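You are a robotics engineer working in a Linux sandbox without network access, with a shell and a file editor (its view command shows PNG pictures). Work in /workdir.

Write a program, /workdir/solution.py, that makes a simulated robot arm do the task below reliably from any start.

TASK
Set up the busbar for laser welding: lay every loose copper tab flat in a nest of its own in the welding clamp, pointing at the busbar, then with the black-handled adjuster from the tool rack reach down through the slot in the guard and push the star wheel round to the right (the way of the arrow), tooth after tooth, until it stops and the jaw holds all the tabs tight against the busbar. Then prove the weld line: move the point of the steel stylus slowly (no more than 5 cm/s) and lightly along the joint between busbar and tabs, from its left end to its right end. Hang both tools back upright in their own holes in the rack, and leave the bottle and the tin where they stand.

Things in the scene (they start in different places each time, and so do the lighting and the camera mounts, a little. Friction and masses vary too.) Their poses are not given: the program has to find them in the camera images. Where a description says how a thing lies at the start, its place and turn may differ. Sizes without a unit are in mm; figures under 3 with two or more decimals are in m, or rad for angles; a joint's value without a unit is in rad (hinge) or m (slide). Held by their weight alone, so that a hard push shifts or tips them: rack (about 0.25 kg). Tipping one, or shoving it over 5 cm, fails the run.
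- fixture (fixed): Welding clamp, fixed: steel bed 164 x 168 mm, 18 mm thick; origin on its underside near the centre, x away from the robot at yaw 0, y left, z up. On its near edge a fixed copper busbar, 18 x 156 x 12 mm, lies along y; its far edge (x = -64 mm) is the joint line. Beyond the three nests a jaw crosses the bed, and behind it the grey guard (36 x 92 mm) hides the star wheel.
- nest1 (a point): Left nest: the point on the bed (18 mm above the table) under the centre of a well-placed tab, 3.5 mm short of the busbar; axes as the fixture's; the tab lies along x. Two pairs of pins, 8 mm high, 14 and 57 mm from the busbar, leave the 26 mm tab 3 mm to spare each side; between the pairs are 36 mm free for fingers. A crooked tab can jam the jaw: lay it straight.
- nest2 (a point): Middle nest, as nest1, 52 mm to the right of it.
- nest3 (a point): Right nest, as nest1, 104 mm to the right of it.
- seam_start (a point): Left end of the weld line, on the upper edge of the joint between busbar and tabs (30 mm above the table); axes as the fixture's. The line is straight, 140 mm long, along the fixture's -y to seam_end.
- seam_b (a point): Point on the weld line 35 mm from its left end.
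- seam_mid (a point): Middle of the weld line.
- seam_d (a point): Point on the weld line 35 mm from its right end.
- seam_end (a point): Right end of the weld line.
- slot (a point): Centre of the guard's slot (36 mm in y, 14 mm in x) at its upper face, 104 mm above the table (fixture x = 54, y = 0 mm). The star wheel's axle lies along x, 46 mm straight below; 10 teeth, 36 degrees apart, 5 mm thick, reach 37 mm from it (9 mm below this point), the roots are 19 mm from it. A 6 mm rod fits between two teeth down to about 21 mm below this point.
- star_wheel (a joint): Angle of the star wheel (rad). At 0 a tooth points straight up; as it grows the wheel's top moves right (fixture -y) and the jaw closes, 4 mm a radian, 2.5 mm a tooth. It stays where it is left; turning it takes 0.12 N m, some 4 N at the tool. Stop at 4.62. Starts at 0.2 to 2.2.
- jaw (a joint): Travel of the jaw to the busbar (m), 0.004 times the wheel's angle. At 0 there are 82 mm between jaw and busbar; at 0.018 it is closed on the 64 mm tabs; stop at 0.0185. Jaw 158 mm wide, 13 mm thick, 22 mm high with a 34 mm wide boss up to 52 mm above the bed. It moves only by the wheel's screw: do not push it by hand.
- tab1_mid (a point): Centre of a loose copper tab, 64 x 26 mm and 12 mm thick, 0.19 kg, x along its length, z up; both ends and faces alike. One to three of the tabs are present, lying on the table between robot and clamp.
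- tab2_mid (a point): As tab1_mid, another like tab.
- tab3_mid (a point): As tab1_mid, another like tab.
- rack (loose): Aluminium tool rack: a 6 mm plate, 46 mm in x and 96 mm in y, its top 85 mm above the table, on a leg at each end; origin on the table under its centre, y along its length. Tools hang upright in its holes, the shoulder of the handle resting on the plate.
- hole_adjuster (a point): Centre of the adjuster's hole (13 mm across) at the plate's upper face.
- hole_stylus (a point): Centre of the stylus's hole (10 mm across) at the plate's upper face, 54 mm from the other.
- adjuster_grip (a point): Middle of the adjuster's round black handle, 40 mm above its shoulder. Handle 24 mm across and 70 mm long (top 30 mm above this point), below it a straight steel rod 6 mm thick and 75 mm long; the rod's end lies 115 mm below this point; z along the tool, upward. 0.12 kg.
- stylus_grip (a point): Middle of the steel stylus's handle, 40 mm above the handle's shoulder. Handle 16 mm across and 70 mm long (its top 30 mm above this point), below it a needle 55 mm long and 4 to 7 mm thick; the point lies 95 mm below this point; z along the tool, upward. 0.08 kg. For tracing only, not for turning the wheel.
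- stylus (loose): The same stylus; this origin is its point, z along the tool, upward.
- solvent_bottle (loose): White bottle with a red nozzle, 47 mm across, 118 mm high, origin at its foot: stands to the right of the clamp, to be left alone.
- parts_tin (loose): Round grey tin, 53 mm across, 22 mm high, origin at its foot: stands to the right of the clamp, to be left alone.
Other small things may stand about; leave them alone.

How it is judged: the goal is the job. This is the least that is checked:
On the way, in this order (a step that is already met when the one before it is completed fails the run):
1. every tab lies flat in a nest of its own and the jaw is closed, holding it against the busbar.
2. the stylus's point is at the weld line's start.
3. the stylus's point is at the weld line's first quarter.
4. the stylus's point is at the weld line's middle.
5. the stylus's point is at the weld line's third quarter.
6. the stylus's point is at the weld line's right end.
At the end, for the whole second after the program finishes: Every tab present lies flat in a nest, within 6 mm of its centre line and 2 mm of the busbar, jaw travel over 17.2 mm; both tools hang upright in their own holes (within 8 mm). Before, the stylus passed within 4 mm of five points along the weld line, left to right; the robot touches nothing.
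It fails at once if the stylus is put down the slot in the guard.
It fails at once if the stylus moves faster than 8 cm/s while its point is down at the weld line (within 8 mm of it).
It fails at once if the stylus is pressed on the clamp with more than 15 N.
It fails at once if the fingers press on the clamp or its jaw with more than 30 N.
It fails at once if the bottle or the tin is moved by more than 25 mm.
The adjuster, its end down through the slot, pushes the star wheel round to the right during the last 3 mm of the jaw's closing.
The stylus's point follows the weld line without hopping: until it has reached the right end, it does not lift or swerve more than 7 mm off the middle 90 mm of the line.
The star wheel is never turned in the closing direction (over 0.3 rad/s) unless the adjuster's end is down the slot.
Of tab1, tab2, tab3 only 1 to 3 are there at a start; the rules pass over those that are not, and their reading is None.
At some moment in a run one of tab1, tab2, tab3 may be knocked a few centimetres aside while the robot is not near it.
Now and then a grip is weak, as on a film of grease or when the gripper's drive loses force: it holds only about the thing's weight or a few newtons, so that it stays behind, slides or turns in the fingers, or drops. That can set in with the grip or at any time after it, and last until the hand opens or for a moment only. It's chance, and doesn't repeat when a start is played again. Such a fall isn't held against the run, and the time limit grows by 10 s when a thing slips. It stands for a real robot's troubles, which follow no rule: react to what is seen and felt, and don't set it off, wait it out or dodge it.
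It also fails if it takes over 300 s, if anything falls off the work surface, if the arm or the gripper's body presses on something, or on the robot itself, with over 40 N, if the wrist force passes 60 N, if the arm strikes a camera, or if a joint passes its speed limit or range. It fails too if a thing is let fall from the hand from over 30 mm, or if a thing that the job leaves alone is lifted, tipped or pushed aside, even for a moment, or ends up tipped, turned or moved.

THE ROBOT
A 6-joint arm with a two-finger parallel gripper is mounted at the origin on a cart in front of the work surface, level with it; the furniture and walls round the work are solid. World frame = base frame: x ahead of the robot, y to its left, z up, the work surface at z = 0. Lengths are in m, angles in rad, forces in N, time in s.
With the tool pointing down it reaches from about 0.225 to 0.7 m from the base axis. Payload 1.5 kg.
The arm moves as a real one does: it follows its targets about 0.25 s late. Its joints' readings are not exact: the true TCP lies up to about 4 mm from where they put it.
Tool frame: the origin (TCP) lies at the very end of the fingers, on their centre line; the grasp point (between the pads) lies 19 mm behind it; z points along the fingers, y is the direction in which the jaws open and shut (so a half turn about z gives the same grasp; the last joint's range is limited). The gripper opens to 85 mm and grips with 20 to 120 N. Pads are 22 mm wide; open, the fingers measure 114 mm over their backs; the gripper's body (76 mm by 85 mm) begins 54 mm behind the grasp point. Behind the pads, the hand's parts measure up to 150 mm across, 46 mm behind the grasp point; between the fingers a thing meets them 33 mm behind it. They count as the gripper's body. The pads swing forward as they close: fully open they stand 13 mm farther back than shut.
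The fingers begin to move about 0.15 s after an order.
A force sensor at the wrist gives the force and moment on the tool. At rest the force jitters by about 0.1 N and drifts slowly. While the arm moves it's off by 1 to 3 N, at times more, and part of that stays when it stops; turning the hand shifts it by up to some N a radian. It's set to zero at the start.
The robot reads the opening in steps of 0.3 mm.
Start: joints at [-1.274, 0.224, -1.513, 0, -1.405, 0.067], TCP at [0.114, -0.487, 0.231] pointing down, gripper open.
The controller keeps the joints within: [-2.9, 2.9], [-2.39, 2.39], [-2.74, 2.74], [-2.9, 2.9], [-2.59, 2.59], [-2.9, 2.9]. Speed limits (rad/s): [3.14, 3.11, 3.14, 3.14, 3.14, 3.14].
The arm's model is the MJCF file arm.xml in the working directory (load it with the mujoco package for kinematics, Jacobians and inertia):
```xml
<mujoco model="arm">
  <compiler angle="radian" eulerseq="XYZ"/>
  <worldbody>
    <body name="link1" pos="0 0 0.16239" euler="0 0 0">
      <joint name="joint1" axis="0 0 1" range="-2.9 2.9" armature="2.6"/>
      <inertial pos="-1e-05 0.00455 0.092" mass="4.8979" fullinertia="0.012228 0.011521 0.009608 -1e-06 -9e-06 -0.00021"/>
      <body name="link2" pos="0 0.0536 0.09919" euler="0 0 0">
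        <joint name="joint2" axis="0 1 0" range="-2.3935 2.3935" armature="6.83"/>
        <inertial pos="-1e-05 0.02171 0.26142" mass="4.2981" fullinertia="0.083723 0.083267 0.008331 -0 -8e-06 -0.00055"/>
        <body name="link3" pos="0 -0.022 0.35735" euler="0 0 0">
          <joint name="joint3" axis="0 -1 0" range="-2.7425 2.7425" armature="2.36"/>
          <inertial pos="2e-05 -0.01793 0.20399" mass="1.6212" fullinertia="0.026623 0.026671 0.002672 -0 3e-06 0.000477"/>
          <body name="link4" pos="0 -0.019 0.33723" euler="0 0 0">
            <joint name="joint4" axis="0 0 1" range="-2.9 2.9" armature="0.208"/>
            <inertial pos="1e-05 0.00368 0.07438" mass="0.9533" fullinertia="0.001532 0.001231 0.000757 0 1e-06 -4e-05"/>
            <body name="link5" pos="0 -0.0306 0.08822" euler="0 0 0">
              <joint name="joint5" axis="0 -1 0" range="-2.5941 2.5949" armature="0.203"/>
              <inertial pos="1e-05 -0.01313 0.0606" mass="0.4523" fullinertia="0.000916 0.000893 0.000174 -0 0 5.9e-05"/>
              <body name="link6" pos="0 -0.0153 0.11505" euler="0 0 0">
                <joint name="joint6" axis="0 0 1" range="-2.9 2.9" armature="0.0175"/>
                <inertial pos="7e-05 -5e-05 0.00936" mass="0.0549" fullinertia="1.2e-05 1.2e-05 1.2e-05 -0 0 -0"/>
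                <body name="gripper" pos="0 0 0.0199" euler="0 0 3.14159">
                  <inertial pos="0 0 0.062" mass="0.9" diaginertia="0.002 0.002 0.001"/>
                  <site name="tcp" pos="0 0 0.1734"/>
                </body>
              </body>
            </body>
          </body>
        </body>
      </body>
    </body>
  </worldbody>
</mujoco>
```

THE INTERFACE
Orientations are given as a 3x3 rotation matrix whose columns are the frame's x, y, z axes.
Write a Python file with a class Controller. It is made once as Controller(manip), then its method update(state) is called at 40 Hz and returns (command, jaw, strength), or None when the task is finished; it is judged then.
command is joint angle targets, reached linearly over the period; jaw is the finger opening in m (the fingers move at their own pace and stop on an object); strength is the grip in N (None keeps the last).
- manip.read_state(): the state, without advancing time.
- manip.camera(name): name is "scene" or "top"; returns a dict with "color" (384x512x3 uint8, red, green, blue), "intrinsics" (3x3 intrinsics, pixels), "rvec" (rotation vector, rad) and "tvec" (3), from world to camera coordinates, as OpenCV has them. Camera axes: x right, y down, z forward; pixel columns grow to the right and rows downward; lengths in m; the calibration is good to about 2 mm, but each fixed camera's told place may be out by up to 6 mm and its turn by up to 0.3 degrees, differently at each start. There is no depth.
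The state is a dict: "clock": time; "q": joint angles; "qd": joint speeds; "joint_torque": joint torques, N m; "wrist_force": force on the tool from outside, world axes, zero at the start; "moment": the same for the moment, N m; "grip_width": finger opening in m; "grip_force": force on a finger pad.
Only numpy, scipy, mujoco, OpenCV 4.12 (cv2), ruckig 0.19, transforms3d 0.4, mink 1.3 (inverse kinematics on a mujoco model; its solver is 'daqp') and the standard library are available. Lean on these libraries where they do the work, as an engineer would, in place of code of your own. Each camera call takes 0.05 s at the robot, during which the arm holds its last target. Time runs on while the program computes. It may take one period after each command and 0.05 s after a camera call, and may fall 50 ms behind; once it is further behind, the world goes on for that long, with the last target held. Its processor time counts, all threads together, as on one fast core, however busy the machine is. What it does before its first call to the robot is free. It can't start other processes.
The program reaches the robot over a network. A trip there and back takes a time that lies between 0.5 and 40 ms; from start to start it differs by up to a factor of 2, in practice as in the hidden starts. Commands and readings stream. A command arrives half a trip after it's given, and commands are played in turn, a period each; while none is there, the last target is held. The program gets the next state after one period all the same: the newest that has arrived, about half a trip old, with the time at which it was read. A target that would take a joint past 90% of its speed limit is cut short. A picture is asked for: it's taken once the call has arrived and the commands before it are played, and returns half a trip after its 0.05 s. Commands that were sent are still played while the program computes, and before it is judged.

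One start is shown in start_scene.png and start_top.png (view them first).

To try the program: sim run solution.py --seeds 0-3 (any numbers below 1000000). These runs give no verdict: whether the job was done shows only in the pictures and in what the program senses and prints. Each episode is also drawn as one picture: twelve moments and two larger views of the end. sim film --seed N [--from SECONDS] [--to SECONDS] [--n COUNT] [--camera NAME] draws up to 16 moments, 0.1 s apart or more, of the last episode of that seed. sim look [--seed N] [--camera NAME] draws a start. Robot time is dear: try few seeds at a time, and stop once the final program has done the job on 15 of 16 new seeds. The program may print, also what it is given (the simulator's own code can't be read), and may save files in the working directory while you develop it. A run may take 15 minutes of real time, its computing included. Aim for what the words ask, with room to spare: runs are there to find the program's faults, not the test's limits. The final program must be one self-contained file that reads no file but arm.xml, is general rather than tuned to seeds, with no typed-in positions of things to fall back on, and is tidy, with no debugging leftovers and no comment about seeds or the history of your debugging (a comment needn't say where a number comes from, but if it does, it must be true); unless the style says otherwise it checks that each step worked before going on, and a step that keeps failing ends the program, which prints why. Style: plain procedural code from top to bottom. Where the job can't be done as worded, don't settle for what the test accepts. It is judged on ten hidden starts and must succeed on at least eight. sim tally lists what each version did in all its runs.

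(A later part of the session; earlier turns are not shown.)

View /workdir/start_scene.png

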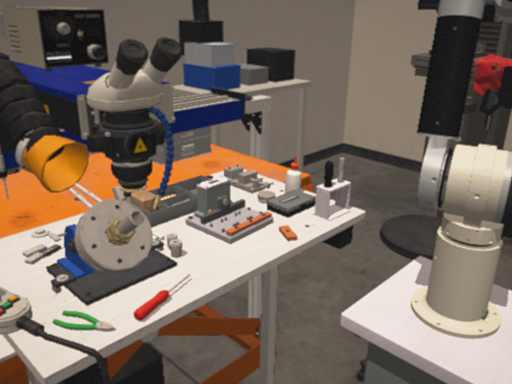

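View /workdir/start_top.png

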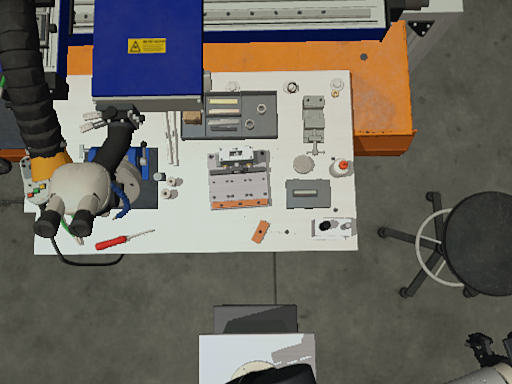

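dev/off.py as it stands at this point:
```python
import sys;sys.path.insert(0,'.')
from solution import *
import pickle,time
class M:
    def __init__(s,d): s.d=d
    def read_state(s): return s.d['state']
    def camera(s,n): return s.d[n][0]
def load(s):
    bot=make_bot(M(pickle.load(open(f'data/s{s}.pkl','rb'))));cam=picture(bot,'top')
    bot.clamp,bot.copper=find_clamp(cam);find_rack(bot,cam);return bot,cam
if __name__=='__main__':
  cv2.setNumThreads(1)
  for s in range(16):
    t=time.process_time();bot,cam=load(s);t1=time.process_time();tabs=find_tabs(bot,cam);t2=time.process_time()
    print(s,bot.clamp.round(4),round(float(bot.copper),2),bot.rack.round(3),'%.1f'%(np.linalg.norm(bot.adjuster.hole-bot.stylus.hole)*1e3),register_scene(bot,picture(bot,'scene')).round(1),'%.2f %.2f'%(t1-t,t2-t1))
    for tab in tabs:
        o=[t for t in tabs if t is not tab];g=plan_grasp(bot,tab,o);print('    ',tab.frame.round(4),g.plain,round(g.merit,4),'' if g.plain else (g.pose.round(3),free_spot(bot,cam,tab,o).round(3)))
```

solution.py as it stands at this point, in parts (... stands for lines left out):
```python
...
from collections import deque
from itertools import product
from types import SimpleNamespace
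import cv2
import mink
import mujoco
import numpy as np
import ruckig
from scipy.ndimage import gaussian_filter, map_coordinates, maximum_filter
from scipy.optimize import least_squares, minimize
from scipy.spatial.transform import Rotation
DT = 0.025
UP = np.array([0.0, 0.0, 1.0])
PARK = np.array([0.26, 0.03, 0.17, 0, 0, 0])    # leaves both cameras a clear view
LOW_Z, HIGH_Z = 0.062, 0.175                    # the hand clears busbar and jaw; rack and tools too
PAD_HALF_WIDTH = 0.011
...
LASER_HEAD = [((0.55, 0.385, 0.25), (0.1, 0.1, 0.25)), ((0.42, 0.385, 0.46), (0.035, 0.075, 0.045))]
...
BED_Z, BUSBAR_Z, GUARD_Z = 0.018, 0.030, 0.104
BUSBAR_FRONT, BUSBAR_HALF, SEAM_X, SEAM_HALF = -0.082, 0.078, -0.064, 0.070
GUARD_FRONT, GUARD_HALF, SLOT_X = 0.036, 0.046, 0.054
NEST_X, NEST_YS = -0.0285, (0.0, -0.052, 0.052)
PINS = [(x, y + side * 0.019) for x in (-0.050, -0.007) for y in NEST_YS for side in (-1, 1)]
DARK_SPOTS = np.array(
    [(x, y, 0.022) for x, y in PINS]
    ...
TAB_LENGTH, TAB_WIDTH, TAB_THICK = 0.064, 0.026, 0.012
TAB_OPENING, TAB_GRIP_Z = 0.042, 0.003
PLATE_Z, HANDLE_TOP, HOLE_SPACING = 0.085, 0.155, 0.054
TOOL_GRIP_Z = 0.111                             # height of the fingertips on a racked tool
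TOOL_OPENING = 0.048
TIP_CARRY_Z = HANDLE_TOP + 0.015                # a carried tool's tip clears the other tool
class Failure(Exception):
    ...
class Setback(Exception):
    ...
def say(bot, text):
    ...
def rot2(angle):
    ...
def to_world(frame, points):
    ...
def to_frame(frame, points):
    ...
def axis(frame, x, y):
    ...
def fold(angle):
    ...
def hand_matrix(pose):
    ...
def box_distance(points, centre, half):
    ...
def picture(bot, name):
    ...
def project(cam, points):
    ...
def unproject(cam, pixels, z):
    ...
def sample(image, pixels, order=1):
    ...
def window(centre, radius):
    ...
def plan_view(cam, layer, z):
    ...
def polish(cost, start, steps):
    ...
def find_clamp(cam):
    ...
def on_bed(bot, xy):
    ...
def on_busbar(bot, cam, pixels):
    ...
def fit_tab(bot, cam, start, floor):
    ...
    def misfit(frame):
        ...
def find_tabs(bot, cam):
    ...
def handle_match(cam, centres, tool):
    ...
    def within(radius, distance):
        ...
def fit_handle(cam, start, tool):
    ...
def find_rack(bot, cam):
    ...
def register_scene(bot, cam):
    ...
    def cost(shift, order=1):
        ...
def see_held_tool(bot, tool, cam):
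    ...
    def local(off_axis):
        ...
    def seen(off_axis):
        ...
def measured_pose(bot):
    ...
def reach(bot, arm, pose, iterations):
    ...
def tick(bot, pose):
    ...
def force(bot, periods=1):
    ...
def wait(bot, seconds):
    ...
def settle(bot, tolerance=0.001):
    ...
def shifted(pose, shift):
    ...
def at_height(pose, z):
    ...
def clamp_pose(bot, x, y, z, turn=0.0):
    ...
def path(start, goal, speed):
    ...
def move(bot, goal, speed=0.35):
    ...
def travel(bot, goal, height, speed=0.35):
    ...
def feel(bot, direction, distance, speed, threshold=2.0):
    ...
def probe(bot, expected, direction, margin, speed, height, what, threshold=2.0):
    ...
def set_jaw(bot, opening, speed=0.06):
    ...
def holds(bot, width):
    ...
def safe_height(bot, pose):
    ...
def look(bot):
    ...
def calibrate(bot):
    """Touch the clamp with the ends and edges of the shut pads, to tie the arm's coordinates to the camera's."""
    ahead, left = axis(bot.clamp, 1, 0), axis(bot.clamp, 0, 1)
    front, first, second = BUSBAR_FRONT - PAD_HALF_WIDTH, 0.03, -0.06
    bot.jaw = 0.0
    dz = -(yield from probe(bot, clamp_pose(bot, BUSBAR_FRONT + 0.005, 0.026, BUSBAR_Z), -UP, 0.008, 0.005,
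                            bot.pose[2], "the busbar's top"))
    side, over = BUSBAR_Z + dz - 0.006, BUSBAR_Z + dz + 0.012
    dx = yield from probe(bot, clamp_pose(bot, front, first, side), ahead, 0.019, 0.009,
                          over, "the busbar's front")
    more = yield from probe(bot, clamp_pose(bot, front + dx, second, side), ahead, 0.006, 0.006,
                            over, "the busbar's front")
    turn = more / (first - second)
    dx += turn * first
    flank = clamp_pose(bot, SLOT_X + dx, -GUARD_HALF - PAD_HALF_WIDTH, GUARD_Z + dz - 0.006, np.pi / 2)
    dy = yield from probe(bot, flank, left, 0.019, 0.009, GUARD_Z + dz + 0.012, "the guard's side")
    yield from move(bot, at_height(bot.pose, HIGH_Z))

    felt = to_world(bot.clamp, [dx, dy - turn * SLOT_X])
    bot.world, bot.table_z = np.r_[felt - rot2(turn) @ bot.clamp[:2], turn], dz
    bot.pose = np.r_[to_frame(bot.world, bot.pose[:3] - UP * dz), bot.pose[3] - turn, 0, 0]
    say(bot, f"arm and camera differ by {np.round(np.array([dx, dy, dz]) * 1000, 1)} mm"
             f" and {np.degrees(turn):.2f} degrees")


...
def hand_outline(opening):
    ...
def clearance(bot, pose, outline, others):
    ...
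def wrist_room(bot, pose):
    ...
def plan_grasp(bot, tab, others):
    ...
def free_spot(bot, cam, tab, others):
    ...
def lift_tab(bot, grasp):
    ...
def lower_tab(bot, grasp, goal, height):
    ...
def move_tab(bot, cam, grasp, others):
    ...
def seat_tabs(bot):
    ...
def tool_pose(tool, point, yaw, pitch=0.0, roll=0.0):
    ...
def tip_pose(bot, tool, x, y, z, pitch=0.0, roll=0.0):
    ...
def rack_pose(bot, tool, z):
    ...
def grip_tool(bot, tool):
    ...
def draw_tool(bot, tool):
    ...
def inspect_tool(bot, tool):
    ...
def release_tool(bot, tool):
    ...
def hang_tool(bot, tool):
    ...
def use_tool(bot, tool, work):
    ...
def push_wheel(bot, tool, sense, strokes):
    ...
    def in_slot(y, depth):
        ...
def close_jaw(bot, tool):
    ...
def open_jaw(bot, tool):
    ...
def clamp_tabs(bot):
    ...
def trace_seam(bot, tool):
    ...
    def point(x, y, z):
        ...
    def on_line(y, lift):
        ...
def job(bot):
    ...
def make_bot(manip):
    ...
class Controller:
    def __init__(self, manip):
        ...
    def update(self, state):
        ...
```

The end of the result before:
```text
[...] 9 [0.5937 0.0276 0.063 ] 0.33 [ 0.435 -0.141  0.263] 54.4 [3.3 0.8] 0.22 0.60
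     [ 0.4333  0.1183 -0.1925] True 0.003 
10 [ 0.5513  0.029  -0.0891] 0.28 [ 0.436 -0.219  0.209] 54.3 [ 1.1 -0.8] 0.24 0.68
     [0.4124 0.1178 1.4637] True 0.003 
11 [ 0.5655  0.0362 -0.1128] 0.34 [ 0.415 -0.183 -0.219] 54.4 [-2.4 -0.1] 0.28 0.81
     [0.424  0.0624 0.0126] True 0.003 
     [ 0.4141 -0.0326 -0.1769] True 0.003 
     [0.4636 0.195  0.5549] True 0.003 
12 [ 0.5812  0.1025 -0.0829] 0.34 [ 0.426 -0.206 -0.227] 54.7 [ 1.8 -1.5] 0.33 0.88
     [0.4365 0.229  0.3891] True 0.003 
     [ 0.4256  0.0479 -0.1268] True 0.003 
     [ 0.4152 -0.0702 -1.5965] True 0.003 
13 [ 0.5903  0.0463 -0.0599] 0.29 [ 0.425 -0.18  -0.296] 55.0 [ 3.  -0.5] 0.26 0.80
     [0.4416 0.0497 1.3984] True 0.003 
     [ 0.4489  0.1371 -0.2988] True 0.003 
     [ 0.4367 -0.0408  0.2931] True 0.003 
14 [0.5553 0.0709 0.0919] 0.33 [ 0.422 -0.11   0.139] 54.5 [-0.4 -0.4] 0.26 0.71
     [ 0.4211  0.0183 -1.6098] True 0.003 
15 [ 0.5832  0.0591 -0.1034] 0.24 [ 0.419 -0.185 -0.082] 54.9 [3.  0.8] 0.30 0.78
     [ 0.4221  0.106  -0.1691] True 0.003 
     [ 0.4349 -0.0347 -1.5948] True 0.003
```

```bash
cd /workdir; cat > dev/t6.py <<'E'
import sys;sys.path.insert(0,'dev')
from off import *
bot,cam=load(0);reach(bot,bot.arm,PARK,30)
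angles = np.arange(0, 2 * np.pi, np.pi / 6)
motor = np.array([(0.033 * np.cos(a), y, 0.033 * np.sin(a)) for a in angles for y in (0, 0.05, 0.098)])
def room(p):
    reach(bot,bot.arm,p,12);l=bot.arm.data.body('link5');P=l.xpos+motor@l.xmat.reshape(3,3).T
    return round(min(box_distance(P,*b).min() for b in LASER_HEAD)*1e3)
t=bot.stylus;t.tip=np.array([0,0,.081]);t.tilt=0
for c in [(.6,.11,-.13),(.6,.11,.13),(.56,.11,0),(.48,.11,.13),(.48,.02,-.13),(.6,.02,.13),(.6,.02,.04)]:
    bot.clamp=np.array(c);right=axis(bot.clamp,0,-1);o=np.sign(to_world(bot.clamp,[SEAM_X,0,0])@right)
    R=[];Q=[]
    for y in np.linspace(.1,-.074,30): R.append(room(tip_pose(bot,t,SEAM_X,y,.03,-o*y,.2)));Q.append(bot.arm.q.copy())
    D=np.diff(Q,axis=0)/.3*1e3
    print(c,'trace',min(R),'nest',room(clamp_pose(bot,NEST_X,.052,.062)),'cal',room(clamp_pose(bot,-.08,.042,.04)),'q2',D[:,1].min().round(),D[:,1].max().round(),'q3',D[:,2].min().round(),D[:,2].max().round(),Q[0][3:5].round(2),Q[-1][3:5].round(2))
E
python dev/t6.py
```

```text
(0.6, 0.11, -0.13) trace 32 nest 2 cal 5 q2 -38.0 -23.0 q3 -56.0 -30.0 [ 0.24 -1.25] [ 0.22 -1.04]
(0.6, 0.11, 0.13) trace 38 nest 9 cal 26 q2 -25.0 -7.0 q3 -36.0 -10.0 [ 0.22 -1.3 ] [ 0.23 -1.13]
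(0.56, 0.11, 0) trace 35 nest 5 cal 15 q2 -32.0 -14.0 q3 -44.0 -19.0 [ 0.23 -1.23] [ 0.23 -1.06]
(0.48, 0.11, 0.13) trace 38 nest 22 cal 73 q2 -27.0 -6.0 q3 -33.0 -7.0 [ 0.23 -1.18] [ 0.24 -1.07]
(0.48, 0.02, -0.13) trace 122 nest 92 cal 103 q2 -31.0 -10.0 q3 -37.0 -12.0 [ 0.24 -1.16] [ 0.24 -1.04]
(0.6, 0.02, 0.13) trace 138 nest 100 cal 117 q2 22.0 38.0 q3 31.0 55.0 [ 0.23 -1.05] [ 0.17 -1.37]
(0.6, 0.02, 0.04) trace 129 nest 97 cal 109 q2 17.0 34.0 q3 24.0 47.0 [ 0.22 -1.02] [ 0.18 -1.34]
```

```bash
cd /workdir; sed -i 's/PAD_HALF_WIDTH, 0.03, -0.06$/PAD_HALF_WIDTH, -0.065, 0.02/; s/BUSBAR_FRONT + 0.005, 0.026, BUSBAR_Z/BUSBAR_FRONT + 0.005, -0.026, BUSBAR_Z/' solution.py; grep -n "first, second\|0.026, BUSBAR" solution.py; cat solution.py dev/wrap.py > dev/run.py; time sim run dev/run.py --seeds 0,6,7,12
```

```text
491:    front, first, second = BUSBAR_FRONT - PAD_HALF_WIDTH, -0.065, 0.02
493:    dz = -(yield from probe(bot, clamp_pose(bot, BUSBAR_FRONT + 0.005, -0.026, BUSBAR_Z), -UP, 0.008, 0.005,
seed 0: ran (63.96 s, 1.53 s of it while the program computed)
  peaks (forces smoothed over 0.04 s; joint_speed as a share of its limit): {'wrist_N': 11.75, 'joint_speed': 0.61}
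  printed:
       0.0 s     [([-134.3, -158.2], 8.6), ([-152.4, -49.1], -6.4), ([-176.5, 60.8], 69.1)]
      22.3 s  arm and camera differ by [-5.1  2.9 -0.4] mm and 0.13 degrees
      24.3 s     [([-134.3, -158.2], 8.6), ([-152.4, -49.1], -6.4), ([-176.5, 60.8], 69.1)]
      24.3 s  0 of 3 tabs seated
      38.4 s     [([-134.3, -158.2], 8.6), ([-30.2, 0.4], -0.2), ([-152.4, -49.1], -6.4)]
      38.4 s  1 of 3 tabs seated
      46.2 s  the tab has slipped from the fingers
      49.2 s     [([-134.3, -158.2], 8.6), ([-153.5, -49.4], -6.6), ([-30.2, 0.4], -0.2)]
      49.2 s  1 of 3 tabs seated
      62.4 s     [([-28.6, -51.6], -0.6), ([-30.2, 0.4], -0.2)]
      62.4 s  2 of 3 tabs seated
      62.4 s  giving up: a tab is out of sight
    /workdir/data/r854_921.pkl
seed 6: ran (197.52 s, 4.08 s of it while the program computed)
  peaks (forces smoothed over 0.04 s; joint_speed as a share of its limit): {'wrist_N': 16.03, 'joint_speed': 0.84}
  printed:
       0.0 s     [([-35.7, 142.5], 12.3)]
      23.4 s  arm and camera differ by [-1.5  4.7 -0.4] mm and 0.12 degrees
      25.3 s     [([-36.7, 183.6], 12.4)]
      25.3 s  0 of 1 tabs seated
      38.6 s     [([-110.7, 157.6], 12.5)]
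      38.6 s  0 of 1 tabs seated
      46.6 s  the tab has slipped from the fingers
      49.6 s     [([-111.1, 154.3], 13.3)]
      49.6 s  0 of 1 tabs seated
      63.0 s     [([-28.5, 0.2], -0.2)]
      63.0 s  1 of 1 tabs seated
      70.0 s  the grip on the adjuster is failing
      72.9 s     inspect [1.1 0.  2. ] tilt 1 score 1.20
                handle [-0.5  0.3] 0.92
      94.4 s     inspect [1.5 0.  1.4] tilt -4 score 1.46
     136.3 s  the wheel has stopped, in stroke 7
     138.7 s     inspect [1.9 0.  2.1] tilt -1 score 1.16
                handle [-0.6  0.2] 0.92
     151.1 s     [([-32.3, 0.2], -0.1)]
     151.1 s  gaps between seated tabs and busbar: [-0.3] mm
     160.4 s     inspect [1.5 0.  0. ] tilt 2 score 0.89
     182.1 s  weld line traced with 1.6 N, at most 2.9 N
     184.3 s     inspect [ 1.9  0.  -0. ] tilt 1 score 0.84
                handle [-0.3 -0.4] 0.92
     196.2 s  done
    /workdir/data/r553_243.pkl
seed 7: ran (197.56 s, 3.24 s of it while the program computed)
  peaks (forces smoothed over 0.04 s; joint_speed as a share of its limit): {'wrist_N': 14.95, 'joint_speed': 0.84}
  printed:
       0.0 s     [([-146.8, -121.3], 11.8), ([-169.8, 142.6], 17.6), ([-148.8, -27.0], 49.5)]
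      22.4 s  arm and camera differ by [-2.7  1.9 -0.5] mm and 0.24 degrees
      24.4 s     [([-146.8, -121.3], 11.8), ([-169.8, 142.6], 17.6), ([-148.8, -27.0], 49.5)]
      24.4 s  0 of 3 tabs seated
      38.1 s     [([-146.8, -121.4], 11.9), ([-28.0, -0.1], 0.5), ([-195.7, -54.1], 47.9)]
      38.1 s  1 of 3 tabs seated
      51.7 s     [([-146.8, -121.3], 11.8), ([-28.0, -0.1], 0.5), ([-27.5, -52.2], 0.1)]
      51.7 s  2 of 3 tabs seated
      60.5 s  the tab has slipped from the fingers
      63.6 s     [([-146.7, -122.1], 11.6), ([-28.0, -0.1], 0.5), ([-27.5, -52.2], 0.1)]
      63.6 s  2 of 3 tabs seated
      78.0 s     [([-28.0, -0.1], 0.5), ([-29.3, 52.3], -0.2), ([-27.5, -52.2], 0.1)]
      78.0 s  3 of 3 tabs seated
      87.6 s     inspect [-1. -0.  1.] tilt 0 score 1.66
     135.1 s  the wheel has stopped, in stroke 8
     137.5 s     inspect [-1.9 -0.   1.1] tilt 1 score 1.68
                handle [ 0.1 -0.1] 0.91
     150.3 s     [([-32.0, 52.2], 0.2), ([-32.0, -0.2], 0.2), ([-32.0, -52.2], -0.3)]
     150.3 s  gaps between seated tabs and busbar: [-0.  0.  0.] mm
     159.8 s     inspect [-0.3 -0.  -5. ] tilt 1 score 1.57
     181.7 s  weld line traced with 1.8 N, at most 2.8 N
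     184.0 s     inspect [0.3 0.  0. ] tilt 1 score 1.52
                handle [ 0.6 -0.9] 0.91
     196.2 s  done
    /workdir/data/r808_849.pkl
seed 12: stopped at 56.40 s: the force at the wrist passed 60 N (56.4 s, 1.9 s of it while the program computed)
  peaks (forces smoothed over 0.04 s; joint_speed as a share of its limit): {'wrist_N': 61.44, 'joint_speed': 0.61}
  printed:
       0.0 s     [([-154.6, 114.1], 27.0), ([-150.5, -67.3], -2.5), ([-151.1, -185.9], -86.7)]
      22.8 s  arm and camera differ by [-1.2 -0.6 -0.4] mm and 0.58 degrees
      24.7 s     [([-90.8, 127.0], 27.5), ([-150.5, -67.3], -2.5), ([-151.1, -185.9], -86.7)]
      24.7 s  0 of 3 tabs seated
      38.0 s     [([-90.9, 127.0], 27.5), ([-29.0, -0.1], -0.2), ([-151.1, -185.9], -86.7)]
      38.0 s  1 of 3 tabs seated
      53.9 s     [([-90.9, 127.0], 27.5), ([-29.0, -0.1], -0.2), ([-29.1, -52.0], 0.2)]
      53.9 s  2 of 3 tabs seated
seed 0 drawn, picture: /workdir/pics/film_30_0.png
seed 6 drawn, picture: /workdir/pics/film_30_6.png
seed 7 drawn, picture: /workdir/pics/film_30_7.png
seed 12 drawn, picture: /workdir/pics/film_30_12.png
4 run

real	11m54.470s
user	0m0.061s
sys	0m0.018s
```

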